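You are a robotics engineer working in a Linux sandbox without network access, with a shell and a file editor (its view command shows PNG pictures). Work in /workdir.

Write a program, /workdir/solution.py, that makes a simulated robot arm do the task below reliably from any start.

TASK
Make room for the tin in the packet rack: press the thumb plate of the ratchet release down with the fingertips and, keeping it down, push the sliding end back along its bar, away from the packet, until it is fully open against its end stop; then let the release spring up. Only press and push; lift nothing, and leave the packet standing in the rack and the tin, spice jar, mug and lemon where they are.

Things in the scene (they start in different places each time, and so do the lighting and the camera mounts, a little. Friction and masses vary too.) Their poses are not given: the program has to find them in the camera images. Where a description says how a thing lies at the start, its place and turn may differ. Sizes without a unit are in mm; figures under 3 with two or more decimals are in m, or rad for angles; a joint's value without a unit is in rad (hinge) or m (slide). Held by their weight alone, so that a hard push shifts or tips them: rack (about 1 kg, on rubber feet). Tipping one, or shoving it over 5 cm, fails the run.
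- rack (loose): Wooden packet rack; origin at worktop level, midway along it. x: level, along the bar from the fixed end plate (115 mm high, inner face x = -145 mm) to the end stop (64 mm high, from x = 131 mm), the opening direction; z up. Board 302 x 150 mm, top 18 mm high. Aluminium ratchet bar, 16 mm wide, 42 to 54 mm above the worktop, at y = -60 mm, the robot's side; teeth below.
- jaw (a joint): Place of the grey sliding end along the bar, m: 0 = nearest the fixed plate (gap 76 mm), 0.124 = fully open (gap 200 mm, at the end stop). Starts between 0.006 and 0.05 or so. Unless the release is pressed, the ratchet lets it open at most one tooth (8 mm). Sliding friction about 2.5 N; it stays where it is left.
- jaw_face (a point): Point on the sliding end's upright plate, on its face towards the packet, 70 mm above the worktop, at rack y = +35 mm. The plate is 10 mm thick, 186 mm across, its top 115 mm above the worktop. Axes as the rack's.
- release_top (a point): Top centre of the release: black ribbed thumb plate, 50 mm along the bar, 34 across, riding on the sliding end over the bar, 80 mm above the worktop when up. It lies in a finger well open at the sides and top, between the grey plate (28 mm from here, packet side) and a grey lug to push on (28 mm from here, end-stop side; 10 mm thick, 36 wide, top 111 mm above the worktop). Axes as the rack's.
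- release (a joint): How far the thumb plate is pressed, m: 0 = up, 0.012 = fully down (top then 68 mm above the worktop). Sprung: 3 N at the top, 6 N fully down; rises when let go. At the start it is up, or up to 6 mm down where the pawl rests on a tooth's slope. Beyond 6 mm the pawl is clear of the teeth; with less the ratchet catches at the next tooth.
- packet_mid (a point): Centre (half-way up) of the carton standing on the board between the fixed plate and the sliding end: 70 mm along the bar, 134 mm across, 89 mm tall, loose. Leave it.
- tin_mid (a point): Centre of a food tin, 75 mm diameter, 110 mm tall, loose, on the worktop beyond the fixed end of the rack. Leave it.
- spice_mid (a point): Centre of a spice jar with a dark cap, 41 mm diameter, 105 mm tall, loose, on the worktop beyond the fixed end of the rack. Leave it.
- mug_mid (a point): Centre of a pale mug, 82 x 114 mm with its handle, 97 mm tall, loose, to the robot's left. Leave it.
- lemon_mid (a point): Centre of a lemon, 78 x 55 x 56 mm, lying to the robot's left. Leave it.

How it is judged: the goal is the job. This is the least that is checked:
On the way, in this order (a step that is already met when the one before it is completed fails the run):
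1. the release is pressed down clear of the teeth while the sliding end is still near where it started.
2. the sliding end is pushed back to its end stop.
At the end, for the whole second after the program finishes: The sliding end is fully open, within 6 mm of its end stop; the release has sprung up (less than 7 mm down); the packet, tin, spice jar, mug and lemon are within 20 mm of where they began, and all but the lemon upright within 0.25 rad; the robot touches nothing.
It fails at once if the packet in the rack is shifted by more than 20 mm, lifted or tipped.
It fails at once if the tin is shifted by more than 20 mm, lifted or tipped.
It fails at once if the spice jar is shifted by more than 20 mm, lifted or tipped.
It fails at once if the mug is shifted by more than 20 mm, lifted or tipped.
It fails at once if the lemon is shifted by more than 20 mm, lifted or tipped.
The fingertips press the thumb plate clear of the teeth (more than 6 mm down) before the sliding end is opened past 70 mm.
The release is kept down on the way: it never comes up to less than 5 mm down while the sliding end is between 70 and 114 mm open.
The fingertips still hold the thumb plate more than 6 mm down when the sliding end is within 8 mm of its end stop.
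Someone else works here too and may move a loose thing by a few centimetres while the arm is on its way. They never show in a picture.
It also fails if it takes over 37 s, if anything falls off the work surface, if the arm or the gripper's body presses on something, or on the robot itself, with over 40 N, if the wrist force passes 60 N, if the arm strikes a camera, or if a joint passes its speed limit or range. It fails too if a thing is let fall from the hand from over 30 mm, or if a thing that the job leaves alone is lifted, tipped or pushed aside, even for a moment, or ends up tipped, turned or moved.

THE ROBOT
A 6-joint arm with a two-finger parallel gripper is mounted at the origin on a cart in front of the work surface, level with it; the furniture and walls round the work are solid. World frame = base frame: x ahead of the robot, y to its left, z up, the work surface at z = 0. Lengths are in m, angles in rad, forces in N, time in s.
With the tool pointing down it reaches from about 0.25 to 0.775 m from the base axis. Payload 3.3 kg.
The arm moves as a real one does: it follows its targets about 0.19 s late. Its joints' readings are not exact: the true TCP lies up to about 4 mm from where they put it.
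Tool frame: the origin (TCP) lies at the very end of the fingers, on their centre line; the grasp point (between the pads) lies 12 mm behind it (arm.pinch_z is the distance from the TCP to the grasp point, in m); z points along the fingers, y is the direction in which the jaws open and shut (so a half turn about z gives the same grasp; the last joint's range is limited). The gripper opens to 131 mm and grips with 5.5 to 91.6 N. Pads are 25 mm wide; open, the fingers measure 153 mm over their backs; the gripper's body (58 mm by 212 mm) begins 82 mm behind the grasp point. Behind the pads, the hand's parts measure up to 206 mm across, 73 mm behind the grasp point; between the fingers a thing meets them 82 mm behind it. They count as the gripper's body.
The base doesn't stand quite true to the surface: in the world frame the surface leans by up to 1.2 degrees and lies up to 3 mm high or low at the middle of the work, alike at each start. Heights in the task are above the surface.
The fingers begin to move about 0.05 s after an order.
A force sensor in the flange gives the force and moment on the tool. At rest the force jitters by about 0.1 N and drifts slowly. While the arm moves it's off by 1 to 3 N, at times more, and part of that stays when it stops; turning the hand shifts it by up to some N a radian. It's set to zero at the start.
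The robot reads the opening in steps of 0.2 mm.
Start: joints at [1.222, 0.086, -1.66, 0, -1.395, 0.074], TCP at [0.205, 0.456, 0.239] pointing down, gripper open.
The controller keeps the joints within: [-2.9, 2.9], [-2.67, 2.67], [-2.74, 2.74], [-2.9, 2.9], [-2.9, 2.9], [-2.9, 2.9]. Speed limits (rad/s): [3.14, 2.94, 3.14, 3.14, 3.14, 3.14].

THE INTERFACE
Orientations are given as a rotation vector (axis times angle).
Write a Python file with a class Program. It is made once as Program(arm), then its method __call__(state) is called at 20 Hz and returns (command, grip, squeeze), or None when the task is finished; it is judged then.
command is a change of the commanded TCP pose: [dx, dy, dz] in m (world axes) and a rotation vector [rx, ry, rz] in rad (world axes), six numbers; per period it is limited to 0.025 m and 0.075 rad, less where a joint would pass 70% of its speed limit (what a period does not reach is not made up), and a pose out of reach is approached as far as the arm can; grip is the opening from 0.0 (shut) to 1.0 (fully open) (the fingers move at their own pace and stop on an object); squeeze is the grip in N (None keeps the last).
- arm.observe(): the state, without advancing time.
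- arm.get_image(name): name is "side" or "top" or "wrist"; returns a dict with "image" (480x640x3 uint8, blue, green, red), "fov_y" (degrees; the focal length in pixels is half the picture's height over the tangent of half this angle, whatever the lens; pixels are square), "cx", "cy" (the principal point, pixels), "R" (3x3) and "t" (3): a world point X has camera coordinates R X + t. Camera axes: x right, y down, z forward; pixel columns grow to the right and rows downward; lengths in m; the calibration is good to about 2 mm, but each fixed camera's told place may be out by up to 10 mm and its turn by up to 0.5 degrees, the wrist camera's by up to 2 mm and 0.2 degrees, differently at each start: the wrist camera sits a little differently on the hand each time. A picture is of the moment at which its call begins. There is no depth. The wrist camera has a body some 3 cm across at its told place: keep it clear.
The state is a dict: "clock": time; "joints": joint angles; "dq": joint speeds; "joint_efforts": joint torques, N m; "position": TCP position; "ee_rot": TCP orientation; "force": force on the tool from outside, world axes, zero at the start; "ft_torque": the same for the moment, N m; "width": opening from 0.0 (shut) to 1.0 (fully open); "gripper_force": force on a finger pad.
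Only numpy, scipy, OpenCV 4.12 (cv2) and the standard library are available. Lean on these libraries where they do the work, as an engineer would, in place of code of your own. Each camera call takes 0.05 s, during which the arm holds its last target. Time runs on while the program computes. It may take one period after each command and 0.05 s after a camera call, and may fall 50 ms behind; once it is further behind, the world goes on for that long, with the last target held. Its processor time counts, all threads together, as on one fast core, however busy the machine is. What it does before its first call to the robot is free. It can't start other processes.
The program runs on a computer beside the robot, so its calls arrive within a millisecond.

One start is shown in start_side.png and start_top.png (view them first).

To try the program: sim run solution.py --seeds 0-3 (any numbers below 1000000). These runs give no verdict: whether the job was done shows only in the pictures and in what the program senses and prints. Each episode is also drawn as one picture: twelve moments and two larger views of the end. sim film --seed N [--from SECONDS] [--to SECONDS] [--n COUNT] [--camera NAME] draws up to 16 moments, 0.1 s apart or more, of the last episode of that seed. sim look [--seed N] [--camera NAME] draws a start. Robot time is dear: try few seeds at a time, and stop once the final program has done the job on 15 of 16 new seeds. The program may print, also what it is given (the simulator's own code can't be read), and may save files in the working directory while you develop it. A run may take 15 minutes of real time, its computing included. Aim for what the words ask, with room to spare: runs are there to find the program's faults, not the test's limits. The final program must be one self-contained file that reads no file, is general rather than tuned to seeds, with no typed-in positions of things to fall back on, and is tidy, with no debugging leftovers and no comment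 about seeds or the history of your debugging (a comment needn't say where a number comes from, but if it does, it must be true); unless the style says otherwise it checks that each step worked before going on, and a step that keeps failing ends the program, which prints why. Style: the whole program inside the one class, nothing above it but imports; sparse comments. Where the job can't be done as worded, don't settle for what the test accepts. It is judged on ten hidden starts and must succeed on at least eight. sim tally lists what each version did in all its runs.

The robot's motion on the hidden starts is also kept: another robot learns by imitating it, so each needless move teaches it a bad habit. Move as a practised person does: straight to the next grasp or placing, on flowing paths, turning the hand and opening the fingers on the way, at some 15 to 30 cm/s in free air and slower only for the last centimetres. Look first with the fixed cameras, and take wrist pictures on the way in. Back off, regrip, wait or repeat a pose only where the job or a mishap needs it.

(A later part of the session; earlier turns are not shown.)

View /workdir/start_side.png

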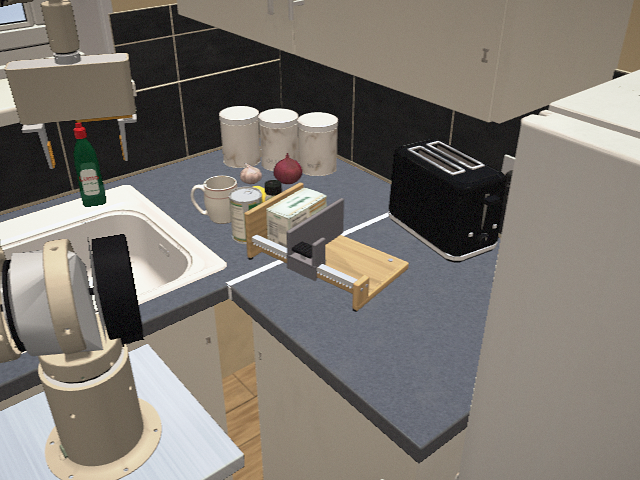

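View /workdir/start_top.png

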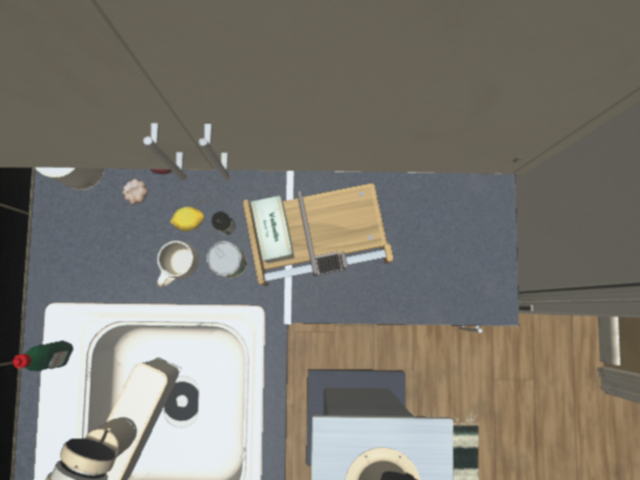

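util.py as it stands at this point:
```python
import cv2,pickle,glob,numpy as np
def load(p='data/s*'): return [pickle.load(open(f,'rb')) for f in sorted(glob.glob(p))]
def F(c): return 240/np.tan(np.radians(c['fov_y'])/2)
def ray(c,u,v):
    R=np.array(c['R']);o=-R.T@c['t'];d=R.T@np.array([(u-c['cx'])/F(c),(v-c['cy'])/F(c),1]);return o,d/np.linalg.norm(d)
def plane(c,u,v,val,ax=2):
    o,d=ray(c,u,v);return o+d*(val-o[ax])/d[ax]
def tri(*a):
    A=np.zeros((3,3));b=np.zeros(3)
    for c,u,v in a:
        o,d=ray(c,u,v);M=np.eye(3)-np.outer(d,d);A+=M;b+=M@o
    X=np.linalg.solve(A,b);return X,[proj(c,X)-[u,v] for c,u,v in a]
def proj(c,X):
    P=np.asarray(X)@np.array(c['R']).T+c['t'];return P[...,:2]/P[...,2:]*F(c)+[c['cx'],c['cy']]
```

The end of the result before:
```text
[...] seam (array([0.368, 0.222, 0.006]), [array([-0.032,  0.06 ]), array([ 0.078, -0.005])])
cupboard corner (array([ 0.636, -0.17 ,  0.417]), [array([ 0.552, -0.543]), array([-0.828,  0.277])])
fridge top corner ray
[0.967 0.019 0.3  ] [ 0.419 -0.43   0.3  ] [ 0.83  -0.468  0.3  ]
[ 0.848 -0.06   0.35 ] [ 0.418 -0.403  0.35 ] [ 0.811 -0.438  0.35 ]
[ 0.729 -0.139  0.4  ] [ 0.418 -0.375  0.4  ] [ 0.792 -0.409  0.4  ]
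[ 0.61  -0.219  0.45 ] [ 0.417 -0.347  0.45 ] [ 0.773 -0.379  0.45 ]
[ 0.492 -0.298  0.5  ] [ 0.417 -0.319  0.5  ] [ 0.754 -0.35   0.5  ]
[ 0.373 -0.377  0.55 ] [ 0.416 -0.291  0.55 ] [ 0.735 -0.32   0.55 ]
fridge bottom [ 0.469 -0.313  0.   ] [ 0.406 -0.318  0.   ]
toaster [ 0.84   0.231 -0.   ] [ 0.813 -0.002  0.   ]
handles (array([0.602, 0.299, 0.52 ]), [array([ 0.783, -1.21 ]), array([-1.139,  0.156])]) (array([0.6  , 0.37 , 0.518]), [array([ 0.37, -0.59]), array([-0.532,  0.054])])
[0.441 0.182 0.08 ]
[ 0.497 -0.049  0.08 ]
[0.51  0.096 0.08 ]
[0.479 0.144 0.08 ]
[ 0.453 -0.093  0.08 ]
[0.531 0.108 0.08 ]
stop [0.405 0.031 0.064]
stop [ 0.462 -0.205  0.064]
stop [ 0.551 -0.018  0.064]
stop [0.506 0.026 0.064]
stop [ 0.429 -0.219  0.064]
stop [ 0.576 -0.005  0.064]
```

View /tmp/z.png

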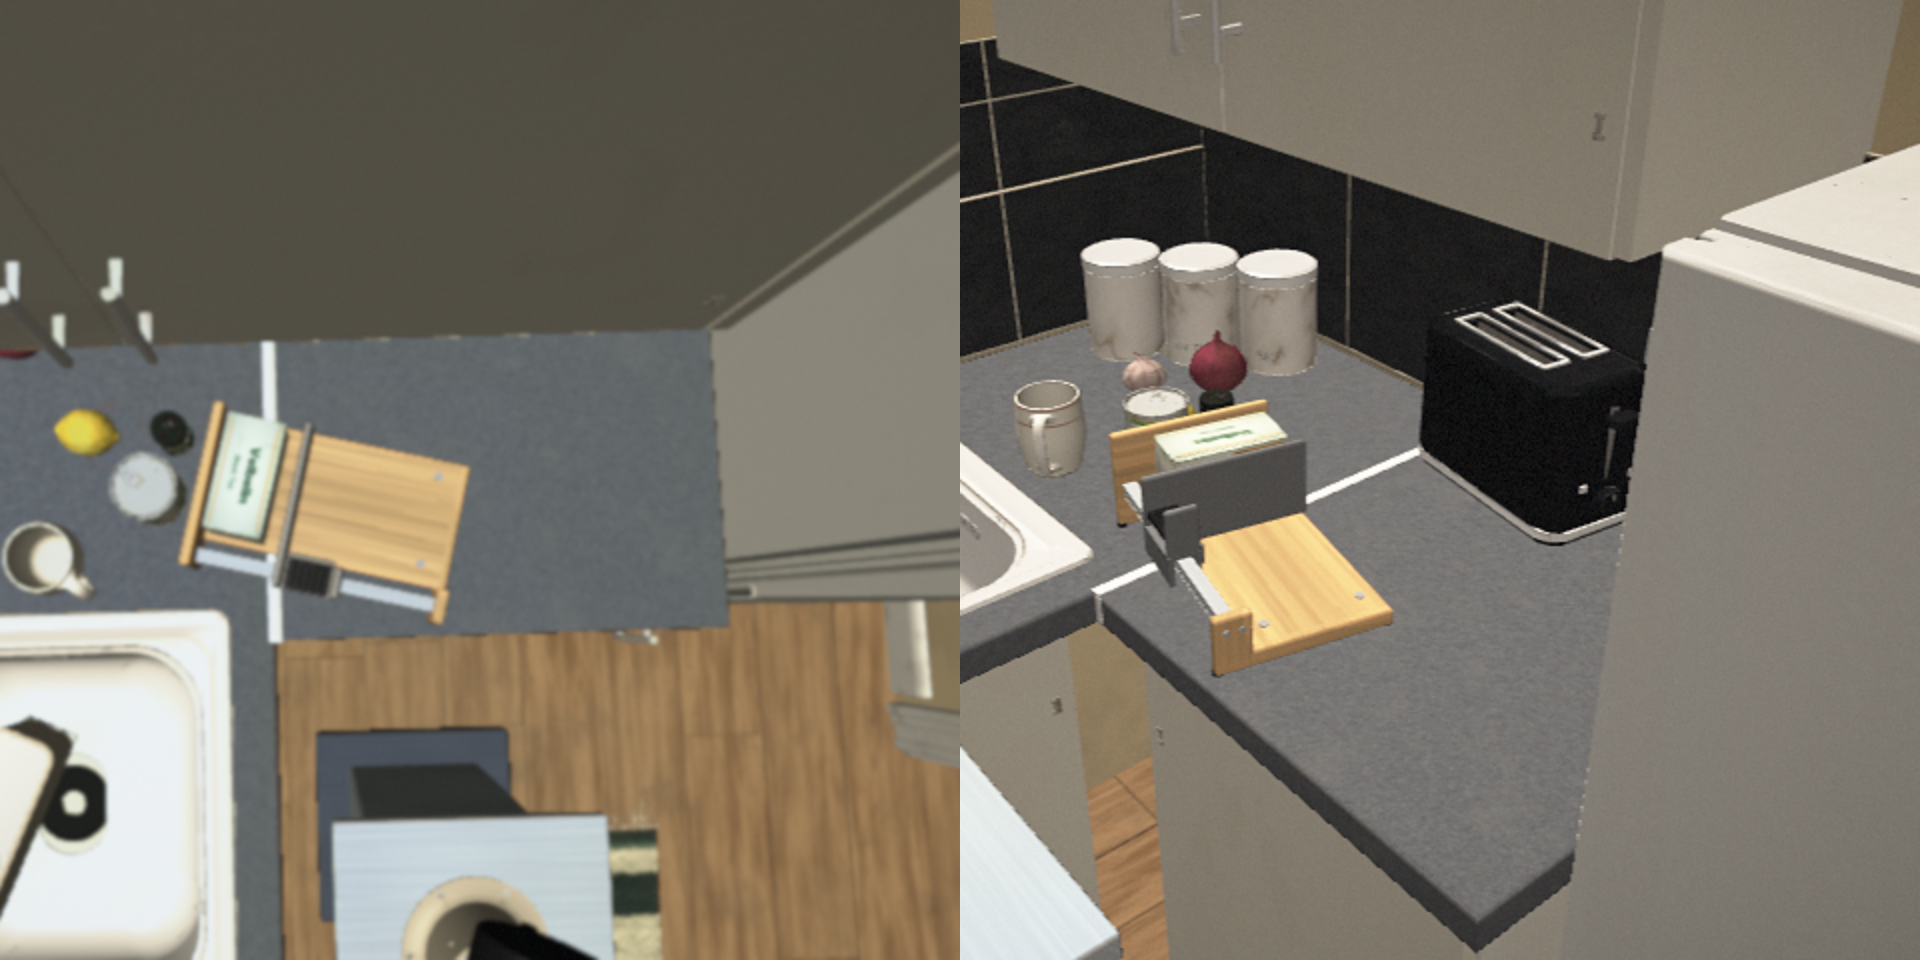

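```bash
cd /workdir; cat > coarse.py <<'E'
from util import *
import time
def feats(img):
    f=cv2.blur(img,(2,2)).astype(np.float32) if 0 else img.astype(np.float32)
    b,g,r=cv2.split(f)
    warm=(r-b)/(r+b+20)
    wood=np.clip((warm-0.10)/0.08,0,1)*np.clip((g-b)/(r-b+1e-3)*-10+9.5,0,1)
    lum=np.log(b+12)
    return cv2.merge([wood,lum,np.ones_like(lum)])
def search(c,centre,half,yaws,step=0.004):
    f=feats(c['image'])
    K=np.array([[F(c),0,c['cx']],[0,F(c),c['cy']],[0,0,1]]);R=np.array(c['R']);t=np.array(c['t'])
    n=int(half/step);m=int(0.18/step);N=2*(n+m)+1
    best=(-9,)
    for yaw in yaws:
        ex=np.array([np.cos(yaw),np.sin(yaw),0]);ey=np.array([-ex[1],ex[0],0])
        S={}
        for z in (.018,.054,.08,.115):
            o=np.array([*centre,z])-(ex+ey)*(n+m)*step
            H=K@np.c_[R@ex*step,R@ey*step,R@o+t]
            S[z]=cv2.integral(cv2.warpPerspective(f,H,(N,N),flags=cv2.INTER_LINEAR|cv2.WARP_INVERSE_MAP),sdepth=cv2.CV_32F)
        def box(z,ch,x0,x1,y0,y1):
            a,b,cc,d=[m+int(round(v/1000/step+.5)) for v in (x0,x1,y0,y1)];I=S[z][...,ch];w=2*n+1
            return (I[d:d+w,b:b+w]-I[cc:cc+w,b:b+w]-I[d:d+w,a:a+w]+I[cc:cc+w,a:a+w])/((b-a)*(d-cc))
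        s=box(.018,0,20,148,-36,60)-box(.018,0,156,172,-36,60)*.5+box(.115,0,-157,-145,-72,100)-box(.115,0,-173,-161,-72,100)
        for x0,x1 in((-140,-72),(62,128)):
            s+=np.clip(box(.054,1,x0,x1,-66,-54)-box(.054,1,x0,x1,-88,-76),-.6,.6)
        i=np.unravel_index(s.argmax(),s.shape)
        if s[i]>best[0]: best=(s[i],np.array(centre)+(ex*(i[1]-n)+ey*(i[0]-n))[:2]*step,yaw)
    return best
if __name__=='__main__':
  for d in load():
    t=time.time();b=search(d['top'],(.55,.05),.3,np.radians(np.arange(-130,-49,4)));print(b,np.degrees(b[2]),time.time()-t)
E
python3 coarse.py
```

```text
(np.float32(3.1127648), array([0.49395701, 0.15187828]), np.float64(-1.7802358370342162)) -102.0 0.2722434997558594
(np.float32(3.1771111), array([ 0.55160708, -0.07711183]), np.float64(-1.7802358370342162)) -102.0 0.24122166633605957
(np.float32(2.8910031), array([0.55646732, 0.13748813]), np.float64(-1.2217304763960306)) -70.0 0.2467813491821289
(np.float32(2.9257212), array([0.53204413, 0.1729536 ]), np.float64(-1.361356816555577)) -78.0 0.2619662284851074
(np.float32(3.124403), array([ 0.51614813, -0.09002161]), np.float64(-1.7802358370342162)) -102.0 0.2342522144317627
(np.float32(2.9405932), array([0.58277872, 0.1470647 ]), np.float64(-1.2217304763960306)) -70.0 0.2475121021270752
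```

```bash
cd /workdir; mkdir -p d1; (cat <<'E'
import numpy as np, pickle, os, cv2
from scipy.spatial.transform import Rotation as Rot
def F(c): return 240/np.tan(np.radians(c['fov_y'])/2)
E
sed -n '3,/return best/p' coarse.py
cat <<'E'
class Program:
    def __init__(s, arm):
        s.arm=arm; s.g=s.run(); s.log=[]; s.pics=[]
    def __call__(s, st):
        s.st=st
        return next(s.g,None)
    def run(s):
        top=s.arm.get_image('top'); side=s.arm.get_image('side')
        sc,c,yaw=search(top,(.55,.05),.3,np.radians(np.arange(-130,-49,4)))
        ex=np.array([np.cos(yaw),np.sin(yaw),0]);ey=np.array([-ex[1],ex[0],0])
        goal=np.array([*c,.14])-.06*ey+0.005*ex
        R1=Rot.from_rotvec(.12*ex)*Rot.from_matrix(np.c_[-ex,ey,[0,0,-1]])
        st=s.arm.observe();p0=st['position'].copy();R0=Rot.from_rotvec(st['ee_rot']);p=p0.copy();R=R0;t0=st['clock']
        T=3.2;k=0
        while True:
            k+=1
            if k%3==0:
                a=s.arm.observe();im=s.arm.get_image('wrist');im['st']=a;s.pics.append(im)
            st=s.arm.observe();t=st['clock']-t0
            s.log.append((st,p.copy()))
            if t>T+1.2:break
            u=min(1,(t+.05)/T);u=u*u*(3-2*u)
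            q=(1-u)**2*p0+2*u*(1-u)*(goal*.85+p0*.15+[0,0,.1])+u*u*goal
            Rq=Rot.from_rotvec((R1*R0.inv()).as_rotvec()*min(1,u*1.15))*R0
            d=q-p;d*=min(1,.024/(np.linalg.norm(d)+1e-9));r=(Rq*R.inv()).as_rotvec()
            p=p+d;R=Rq
            yield [*d,*r],0.0,20
        print(goal,st['position'],st['joints'],st['force'],st['width'])
        pickle.dump(dict(top=top,side=side,pics=s.pics,log=s.log,pose=(c,yaw),top2=s.arm.get_image('top'),side2=s.arm.get_image('side')),open('d1/r%d.pkl'%os.getpid(),'wb'))
E
) > probe1.py; sim run probe1.py --seeds 3-5; ls d1 pics
```

```text
seed 3: ran (5.95 s)
  peaks (forces smoothed over 0.04 s; joint_speed as a share of its limit): {'wrist_N': 1.05, 'joint_speed': 0.32}
  printed:
    [0.50179587 0.11226846 0.14      ] [0.50190999 0.11248072 0.14042652] [ 0.28668563  0.09269581 -1.87469132  0.00964103 -1.05447545 -1.63750777] [-1.85116208  0.25720251 -0.51689811] 0.002820551913401433
seed 4: ran (5.95 s)
  peaks (forces smoothed over 0.04 s; joint_speed as a share of its limit): {'wrist_N': 1.06, 'joint_speed': 0.32}
  printed:
    [0.52810726 0.12184503 0.14      ] [0.5282296  0.12205244 0.14044014] [ 0.29016116  0.16068843 -1.79900647  0.00913309 -1.06212251 -1.633724  ] [ 3.52119319 -0.8483224   0.30019915] 0.002820551913401433
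seed 5: ran (5.95 s)
  peaks (forces smoothed over 0.04 s; joint_speed as a share of its limit): {'wrist_N': 1.38, 'joint_speed': 0.32}
  printed:
    [ 0.45641971 -0.08243764  0.14      ] [ 0.4565264  -0.08222872  0.14042812] [-0.08821122 -0.03627622 -2.00963876 -0.01568752 -1.04900531 -1.44262414] [-1.16341071 -0.91573219 -0.39255666] 0.002820551913401433
seed 3 drawn, picture: /workdir/pics/film_9_3.png
seed 4 drawn, picture: /workdir/pics/film_9_4.png
seed 5 drawn, picture: /workdir/pics/film_9_5.png
3 run
d1:
r1059.pkl
r1060.pkl
r1062.pkl

pics:
film_9_3.png
film_9_4.png
film_9_5.png
```

```bash
cd /workdir; python3 -c "
from util import *
np.set_printoptions(precision=4,suppress=True,linewidth=150)
D=load('d1/*')
for d in D: print(len(d['pics']),d['pose'])
rows=[cv2.hconcat([d['pics'][i]['image'] for i in (9,11,13,-1)]) for d in D]
cv2.imwrite('/tmp/w.png',cv2.vconcat(rows))
for st,p in D[0]['log']: print(round(st['clock'],3),p,st['position'],st['force'].round(2),round(st['width'],2))
from scipy.spatial.transform import Rotation as Rot
for c in D[0]['pics']:
  s=c['st'];R=Rot.from_rotvec(s['ee_rot']).as_matrix();print(R.T@(-c['R'].T@c['t']-s['position']))
"
```

View /tmp/w.png

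View /workdir/pics/film_9_4.png

```text
22 (array([0.5828, 0.1471]), np.float64(-1.2217304763960306))
22 (array([0.5565, 0.1375]), np.float64(-1.2217304763960306))
22 (array([ 0.5161, -0.09  ]), np.float64(-1.7802358370342162))
0.1 [0.205  0.4558 0.2381] [0.205  0.4558 0.2381] [-0.08 -0.03 -0.03] 1.0
0.15 [0.2054 0.4553 0.2381] [0.205  0.4558 0.2381] [ 0.09 -0.03  0.1 ] 1.0
0.25 [0.2066 0.4541 0.2382] [0.205  0.4558 0.2381] [0.   0.01 0.27] 0.89
0.3 [0.2112 0.4494 0.2384] [0.205  0.4558 0.2381] [-0.04 -0.13 -0.06] 0.81
0.35 [0.2145 0.446  0.2386] [0.2057 0.4555 0.2385] [-0.68  0.52 -0.71] 0.72
0.45 [0.2185 0.4419 0.2388] [0.2099 0.4525 0.24  ] [0.09 2.09 0.57] 0.54
0.5 [0.2282 0.4318 0.2393] [0.2125 0.4494 0.2402] [0.44 1.25 0.17] 0.45
0.55 [0.2339 0.4259 0.2395] [0.2157 0.4457 0.2402] [-1.83  1.48 -1.24] 0.36
0.65 [0.2401 0.4195 0.2397] [0.225  0.4353 0.2402] [ 0.72  0.61 -0.02] 0.19
0.7 [0.2538 0.4054 0.24  ] [0.23   0.4299 0.2404] [-0.1   0.18 -0.05] 0.1
0.75 [0.2612 0.3977 0.2401] [0.2351 0.4245 0.2407] [-1.16  2.16  0.06] 0.03
0.85 [0.269  0.3897 0.2402] [0.2488 0.4109 0.2411] [ 0.67  2.03 -0.2 ] 0.0
0.9 [0.2853 0.3728 0.2401] [0.2557 0.4036 0.2413] [ 2.93  1.02 -0.76] 0.0
0.95 [0.2938 0.364  0.2399] [0.2624 0.3968 0.2414] [ 0.38  0.99 -1.96] 0.0
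1.05 [0.3025 0.355  0.2396] [0.2791 0.3799 0.2414] [2.   1.88 1.14] 0.0
1.1 [0.3192 0.3378 0.2388] [0.2872 0.3714 0.2413] [ 1.54 -0.01  1.15] 0.0
1.15 [0.3292 0.3274 0.2381] [0.2948 0.3636 0.2412] [-0.14  1.09  1.32] 0.0
1.25 [0.3382 0.3181 0.2374] [0.313  0.3452 0.2404] [1.92 0.02 0.03] 0.0
1.3 [0.3549 0.3009 0.2356] [0.3218 0.336  0.2399] [1.3  0.33 0.18] 0.0
1.35 [0.3651 0.2904 0.2343] [0.3298 0.3276 0.2393] [ 0.96  0.56 -0.45] 0.0
1.45 [0.3738 0.2813 0.233 ] [0.3485 0.3087 0.2376] [ 3.4  -0.2  -0.99] 0.0
1.5 [0.3904 0.2642 0.23  ] [0.3573 0.2994 0.2365] [ 2.96 -1.29 -2.69] 0.0
1.55 [0.3993 0.2549 0.2281] [0.3654 0.291  0.2355] [ 0.06 -0.56 -1.16] 0.0
1.65 [0.4075 0.2465 0.2262] [0.3837 0.2727 0.2339] [ 0.93 -2.6   0.14] 0.0
1.7 [0.4231 0.2304 0.2219] [0.3921 0.2639 0.2332] [ 1.51 -1.24 -0.8 ] 0.0
1.75 [0.4306 0.2227 0.2195] [0.3998 0.2558 0.2322] [ 2.11 -1.93  0.  ] 0.0
1.85 [0.4377 0.2152 0.217 ] [0.417  0.2385 0.2283] [ 3.29 -0.06 -0.11] 0.0
1.9 [0.4513 0.2013 0.2116] [0.4245 0.2304 0.226 ] [ 2.76 -0.34  0.47] 0.0
1.95 [0.4576 0.1947 0.2087] [0.4313 0.2229 0.2237] [ 0.43 -0.14  1.6 ] 0.0
2.05 [0.4636 0.1885 0.2057] [0.446  0.2072 0.218 ] [ 2.07 -0.55  0.7 ] 0.0
2.1 [0.4748 0.1769 0.1994] [0.4521 0.2002 0.2149] [ 1.32 -1.78  0.77] 0.0
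2.15 [0.4799 0.1716 0.1962] [0.4575 0.1941 0.212 ] [0.63 1.37 0.55] 0.0
2.25 [0.4847 0.1667 0.1929] [0.4694 0.1814 0.2053] [ 2.01 -1.71 -0.23] 0.0
2.3 [0.4935 0.1577 0.1861] [0.4744 0.1757 0.2019] [ 2.33 -1.04 -0.82] 0.0
2.35 [0.4974 0.1536 0.1827] [0.4789 0.1707 0.1987] [ 3.41 -0.82 -0.67] 0.0
2.45 [0.501  0.1498 0.1794] [0.4886 0.1608 0.1919] [ 2.98 -1.96  0.76] 0.0
2.5 [0.5074 0.1432 0.1726] [0.4927 0.1565 0.1886] [ 3.23 -2.27 -1.1 ] 0.0
2.55 [0.5103 0.1403 0.1694] [0.4964 0.1527 0.1856] [ 1.59 -1.9  -0.2 ] 0.0
2.65 [0.5128 0.1376 0.1662] [0.5043 0.1456 0.1794] [ 2.7  -1.67  1.33] 0.0
2.7 [0.5172 0.1331 0.1601] [0.5075 0.1424 0.1763] [ 3.04 -1.38 -0.7 ] 0.0
2.75 [0.5191 0.1311 0.1572] [0.5102 0.1397 0.1735] [ 2.36 -1.09  0.55] 0.0
2.85 [0.5208 0.1294 0.1545] [0.5155 0.1348 0.1668] [ 3.14 -1.07 -0.31] 0.0
2.9 [0.5235 0.1266 0.1496] [0.5174 0.1328 0.1631] [ 2.99 -0.92  0.74] 0.0
2.95 [0.5246 0.1254 0.1475] [0.519  0.1311 0.1597] [ 2.53 -0.11  0.06] 0.0
3.05 [0.5256 0.1245 0.1456] [0.5222 0.1281 0.1534] [ 2.66 -1.73 -1.46] 0.0
3.1 [0.527  0.123  0.1426] [0.5234 0.1268 0.1507] [ 2.09 -1.36 -0.14] 0.0
3.15 [0.5275 0.1225 0.1415] [0.5245 0.1258 0.1486] [ 2.49 -0.66  0.54] 0.0
3.25 [0.5278 0.1221 0.1407] [0.5266 0.1242 0.1453] [ 3.17 -0.85 -0.83] 0.0
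3.3 [0.5281 0.1218 0.14  ] [0.5273 0.1236 0.144 ] [ 3.46 -1.    0.64] 0.0
3.35 [0.5281 0.1218 0.14  ] [0.5278 0.1231 0.143 ] [ 3.78 -0.54  0.78] 0.0
3.45 [0.5281 0.1218 0.14  ] [0.5282 0.1226 0.1417] [ 4.42 -1.71  0.29] 0.0
3.5 [0.5281 0.1218 0.14  ] [0.5282 0.1224 0.1413] [ 3.85 -1.05 -0.02] 0.0
3.55 [0.5281 0.1218 0.14  ] [0.5282 0.1223 0.1411] [ 3.56 -1.1   0.05] 0.0
3.65 [0.5281 0.1218 0.14  ] [0.5283 0.1222 0.1408] [ 3.81 -0.92 -0.13] 0.0
3.7 [0.5281 0.1218 0.14  ] [0.5283 0.1222 0.1408] [ 3.72 -0.92  0.21] 0.0
3.75 [0.5281 0.1218 0.14  ] [0.5283 0.1222 0.1407] [ 3.73 -0.87  0.34] 0.0
3.85 [0.5281 0.1218 0.14  ] [0.5283 0.1221 0.1406] [ 3.5  -0.75  0.34] 0.0
3.9 [0.5281 0.1218 0.14  ] [0.5283 0.1221 0.1406] [ 3.43 -0.62 -0.04] 0.0
3.95 [0.5281 0.1218 0.14  ] [0.5283 0.1221 0.1405] [ 3.36 -0.69  0.11] 0.0
4.05 [0.5281 0.1218 0.14  ] [0.5282 0.1221 0.1405] [ 3.58 -0.86  0.12] 0.0
4.1 [0.5281 0.1218 0.14  ] [0.5282 0.1221 0.1405] [ 3.35 -0.72  0.07] 0.0
4.15 [0.5281 0.1218 0.14  ] [0.5282 0.1221 0.1405] [ 3.37 -0.86  0.2 ] 0.0
4.25 [0.5281 0.1218 0.14  ] [0.5282 0.122  0.1404] [ 3.53 -0.8   0.38] 0.0
4.3 [0.5281 0.1218 0.14  ] [0.5282 0.1221 0.1404] [ 3.36 -0.85  0.14] 0.0
4.35 [0.5281 0.1218 0.14  ] [0.5282 0.1221 0.1404] [ 3.35 -0.91  0.21] 0.0
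4.45 [0.5281 0.1218 0.14  ] [0.5282 0.1221 0.1404] [ 3.42 -0.84  0.29] 0.0
4.5 [0.5281 0.1218 0.14  ] [0.5282 0.122  0.1404] [ 3.51 -0.84  0.08] 0.0
4.55 [0.5281 0.1218 0.14  ] [0.5282 0.1221 0.1404] [ 3.52 -0.85  0.3 ] 0.0
[ 0.0789 -0.0216 -0.183 ]
[ 0.0789 -0.0216 -0.183 ]
[ 0.0789 -0.0216 -0.183 ]
[ 0.0789 -0.0216 -0.183 ]
[ 0.0789 -0.0216 -0.183 ]
[ 0.0789 -0.0216 -0.183 ]
[ 0.0789 -0.0216 -0.183 ]
[ 0.0789 -0.0216 -0.183 ]
[ 0.0789 -0.0216 -0.183 ]
[ 0.0789 -0.0216 -0.183 ]
[ 0.0789 -0.0216 -0.183 ]
[ 0.0789 -0.0216 -0.183 ]
[ 0.0789 -0.0216 -0.183 ]
[ 0.0789 -0.0216 -0.183 ]
[ 0.0789 -0.0216 -0.183 ]
[ 0.0789 -0.0216 -0.183 ]
[ 0.0789 -0.0216 -0.183 ]
[ 0.0789 -0.0216 -0.183 ]
[ 0.0789 -0.0216 -0.183 ]
[ 0.0789 -0.0216 -0.183 ]
[ 0.0789 -0.0216 -0.183 ]
[ 0.0789 -0.0216 -0.183 ]
```

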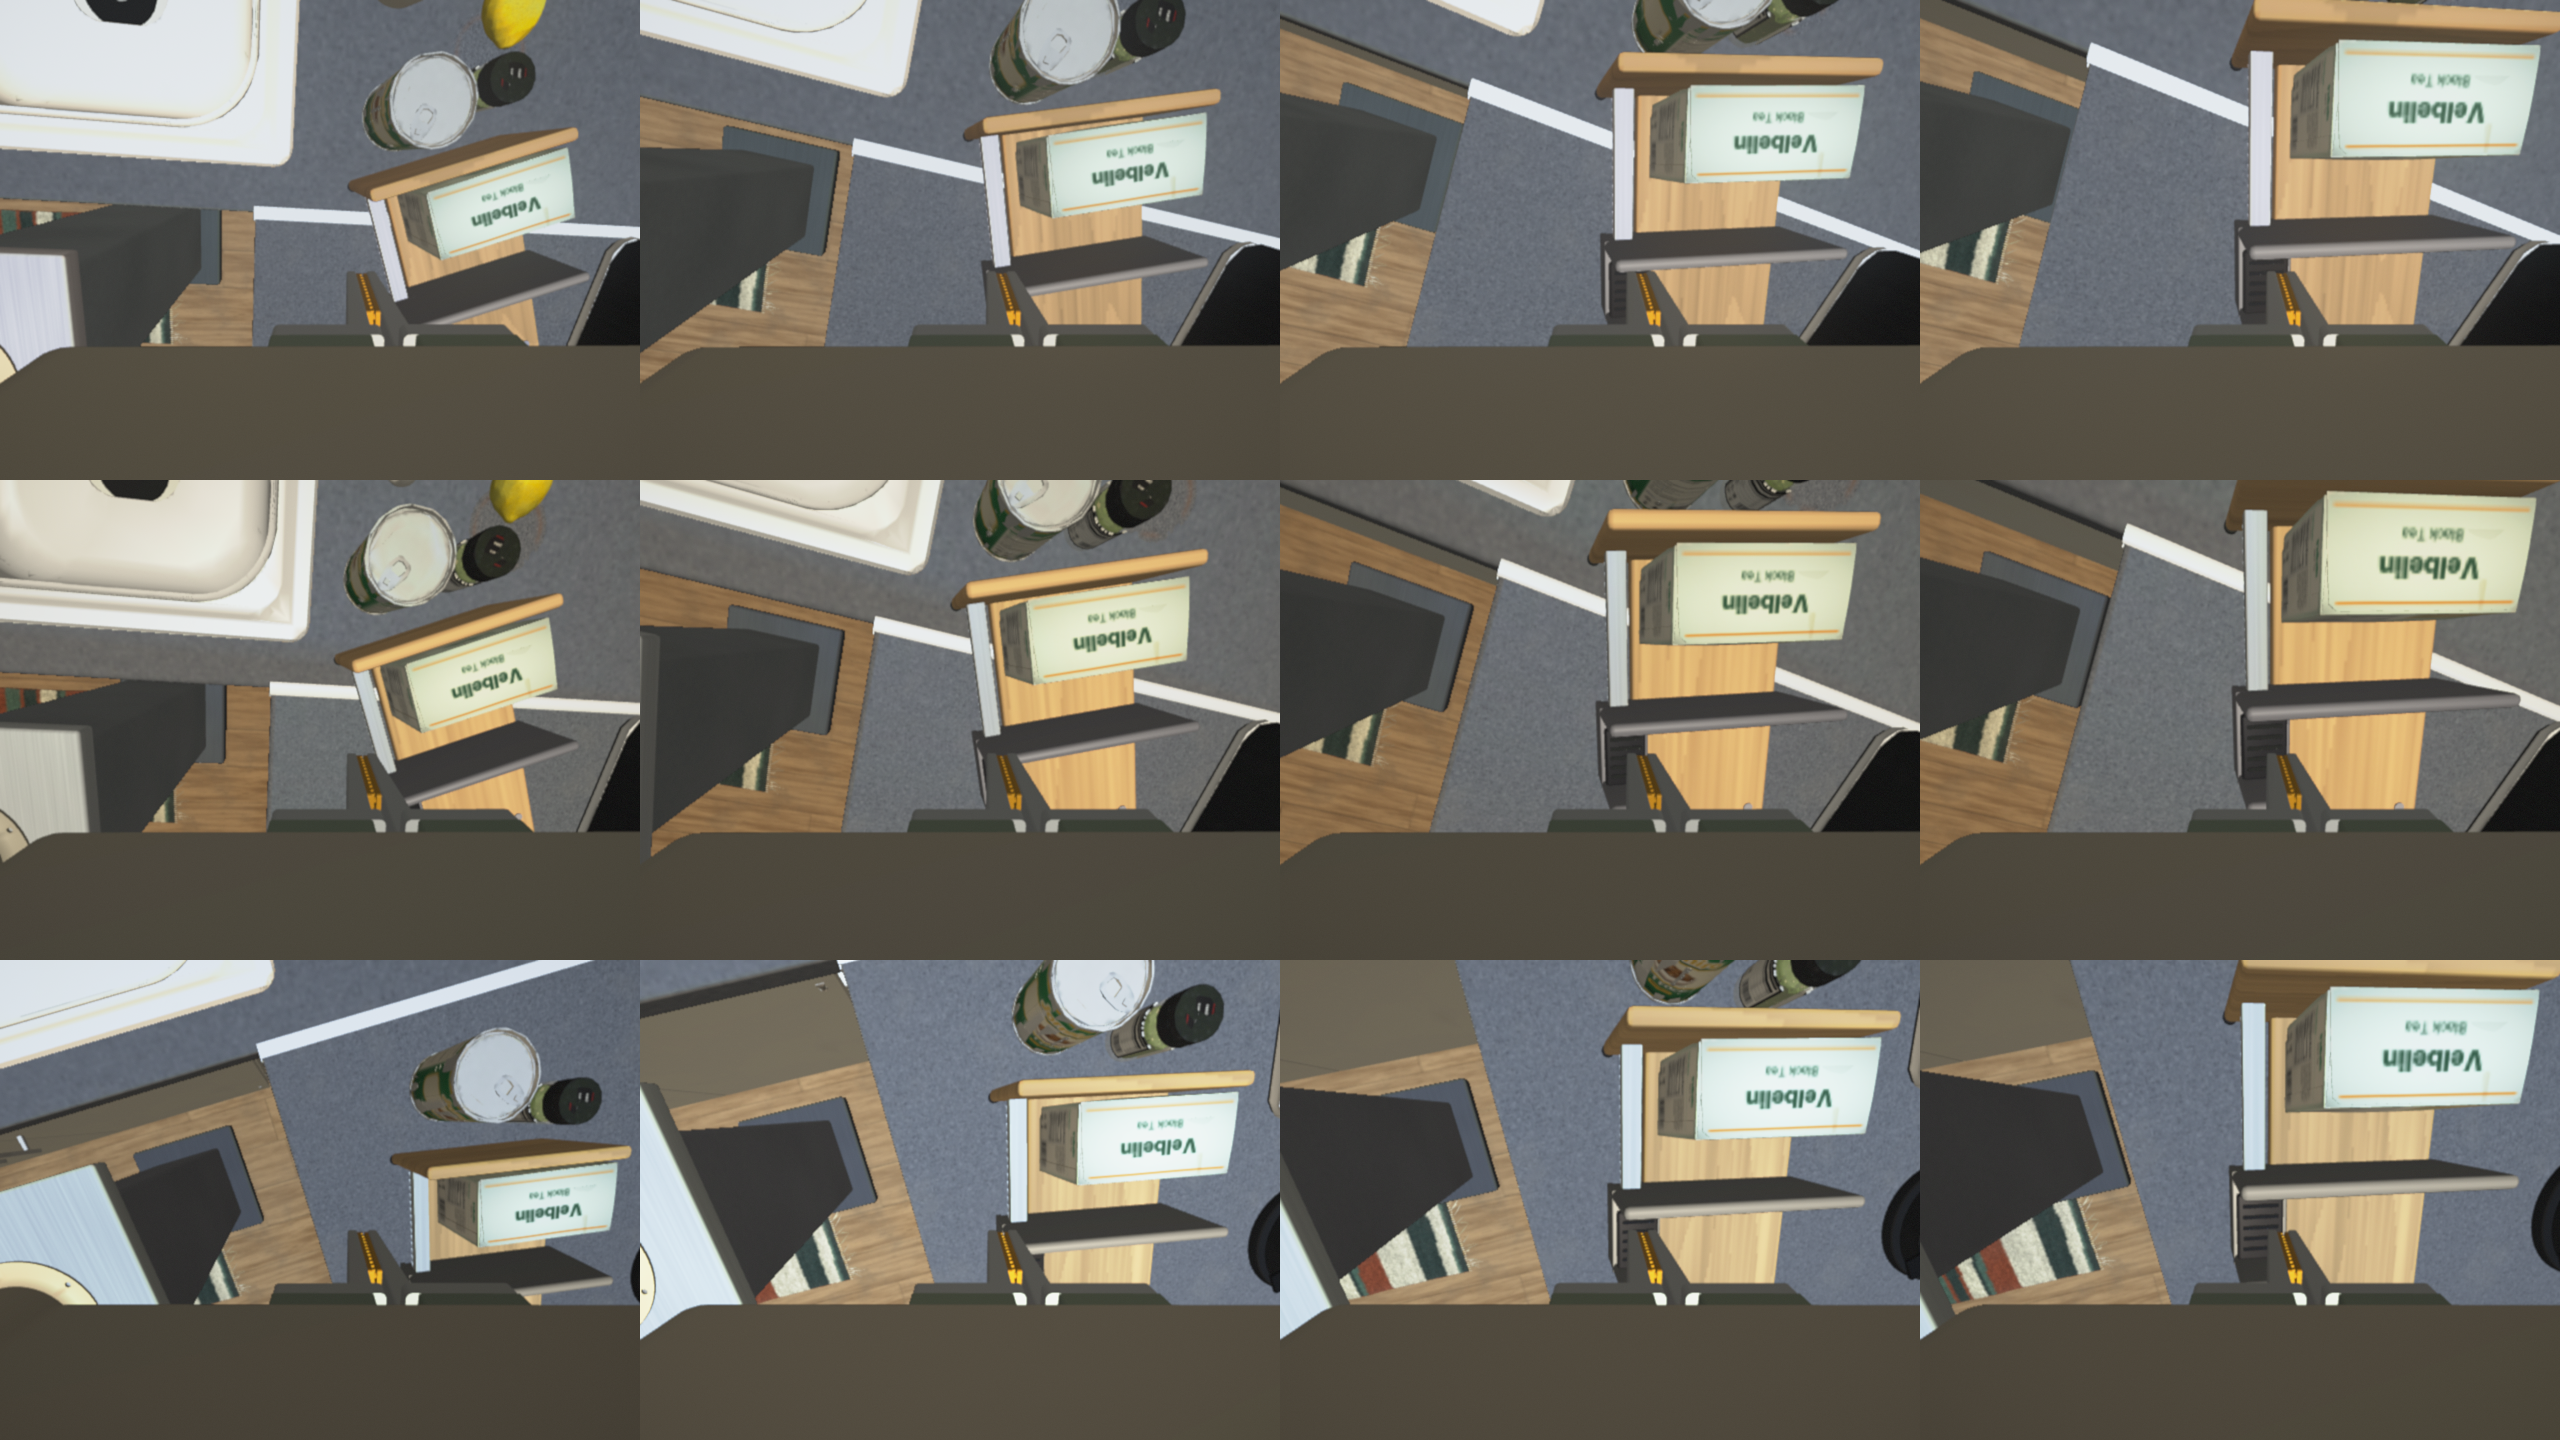

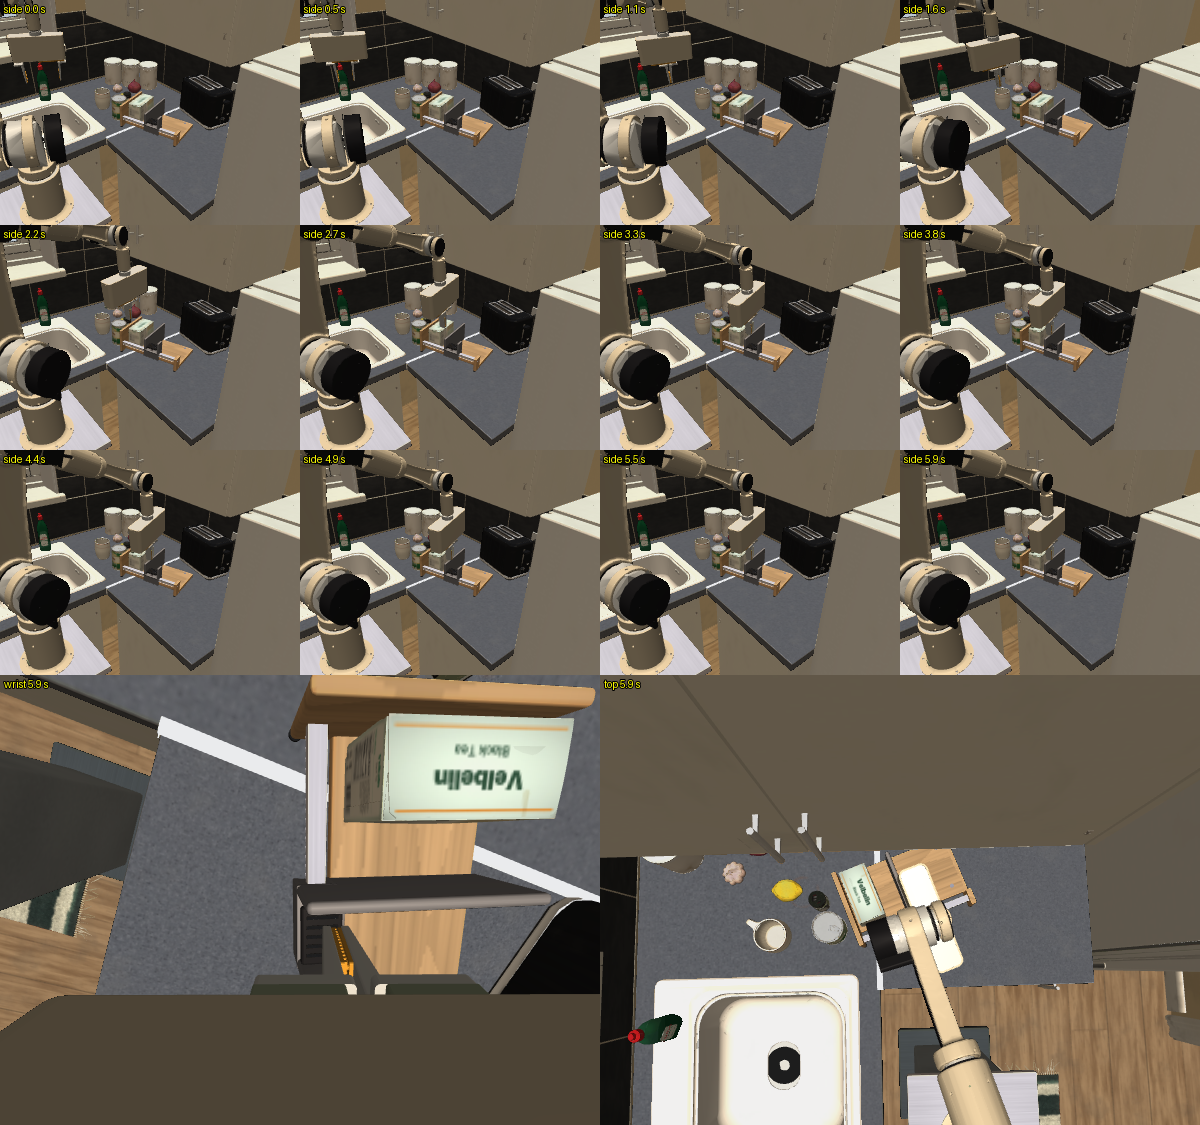

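```bash
cd /workdir; python3 -c "
from util import *
D=load('d1/*')
a=D[2]['pics'][13]['image'][30:360,300:640];b=D[2]['pics'][-1]['image'][0:330,300:640]
cv2.imwrite('/tmp/z.png',cv2.resize(cv2.hconcat([a,b]),None,fx=3,fy=3,interpolation=cv2.INTER_CUBIC))
"
```

View /tmp/z.png

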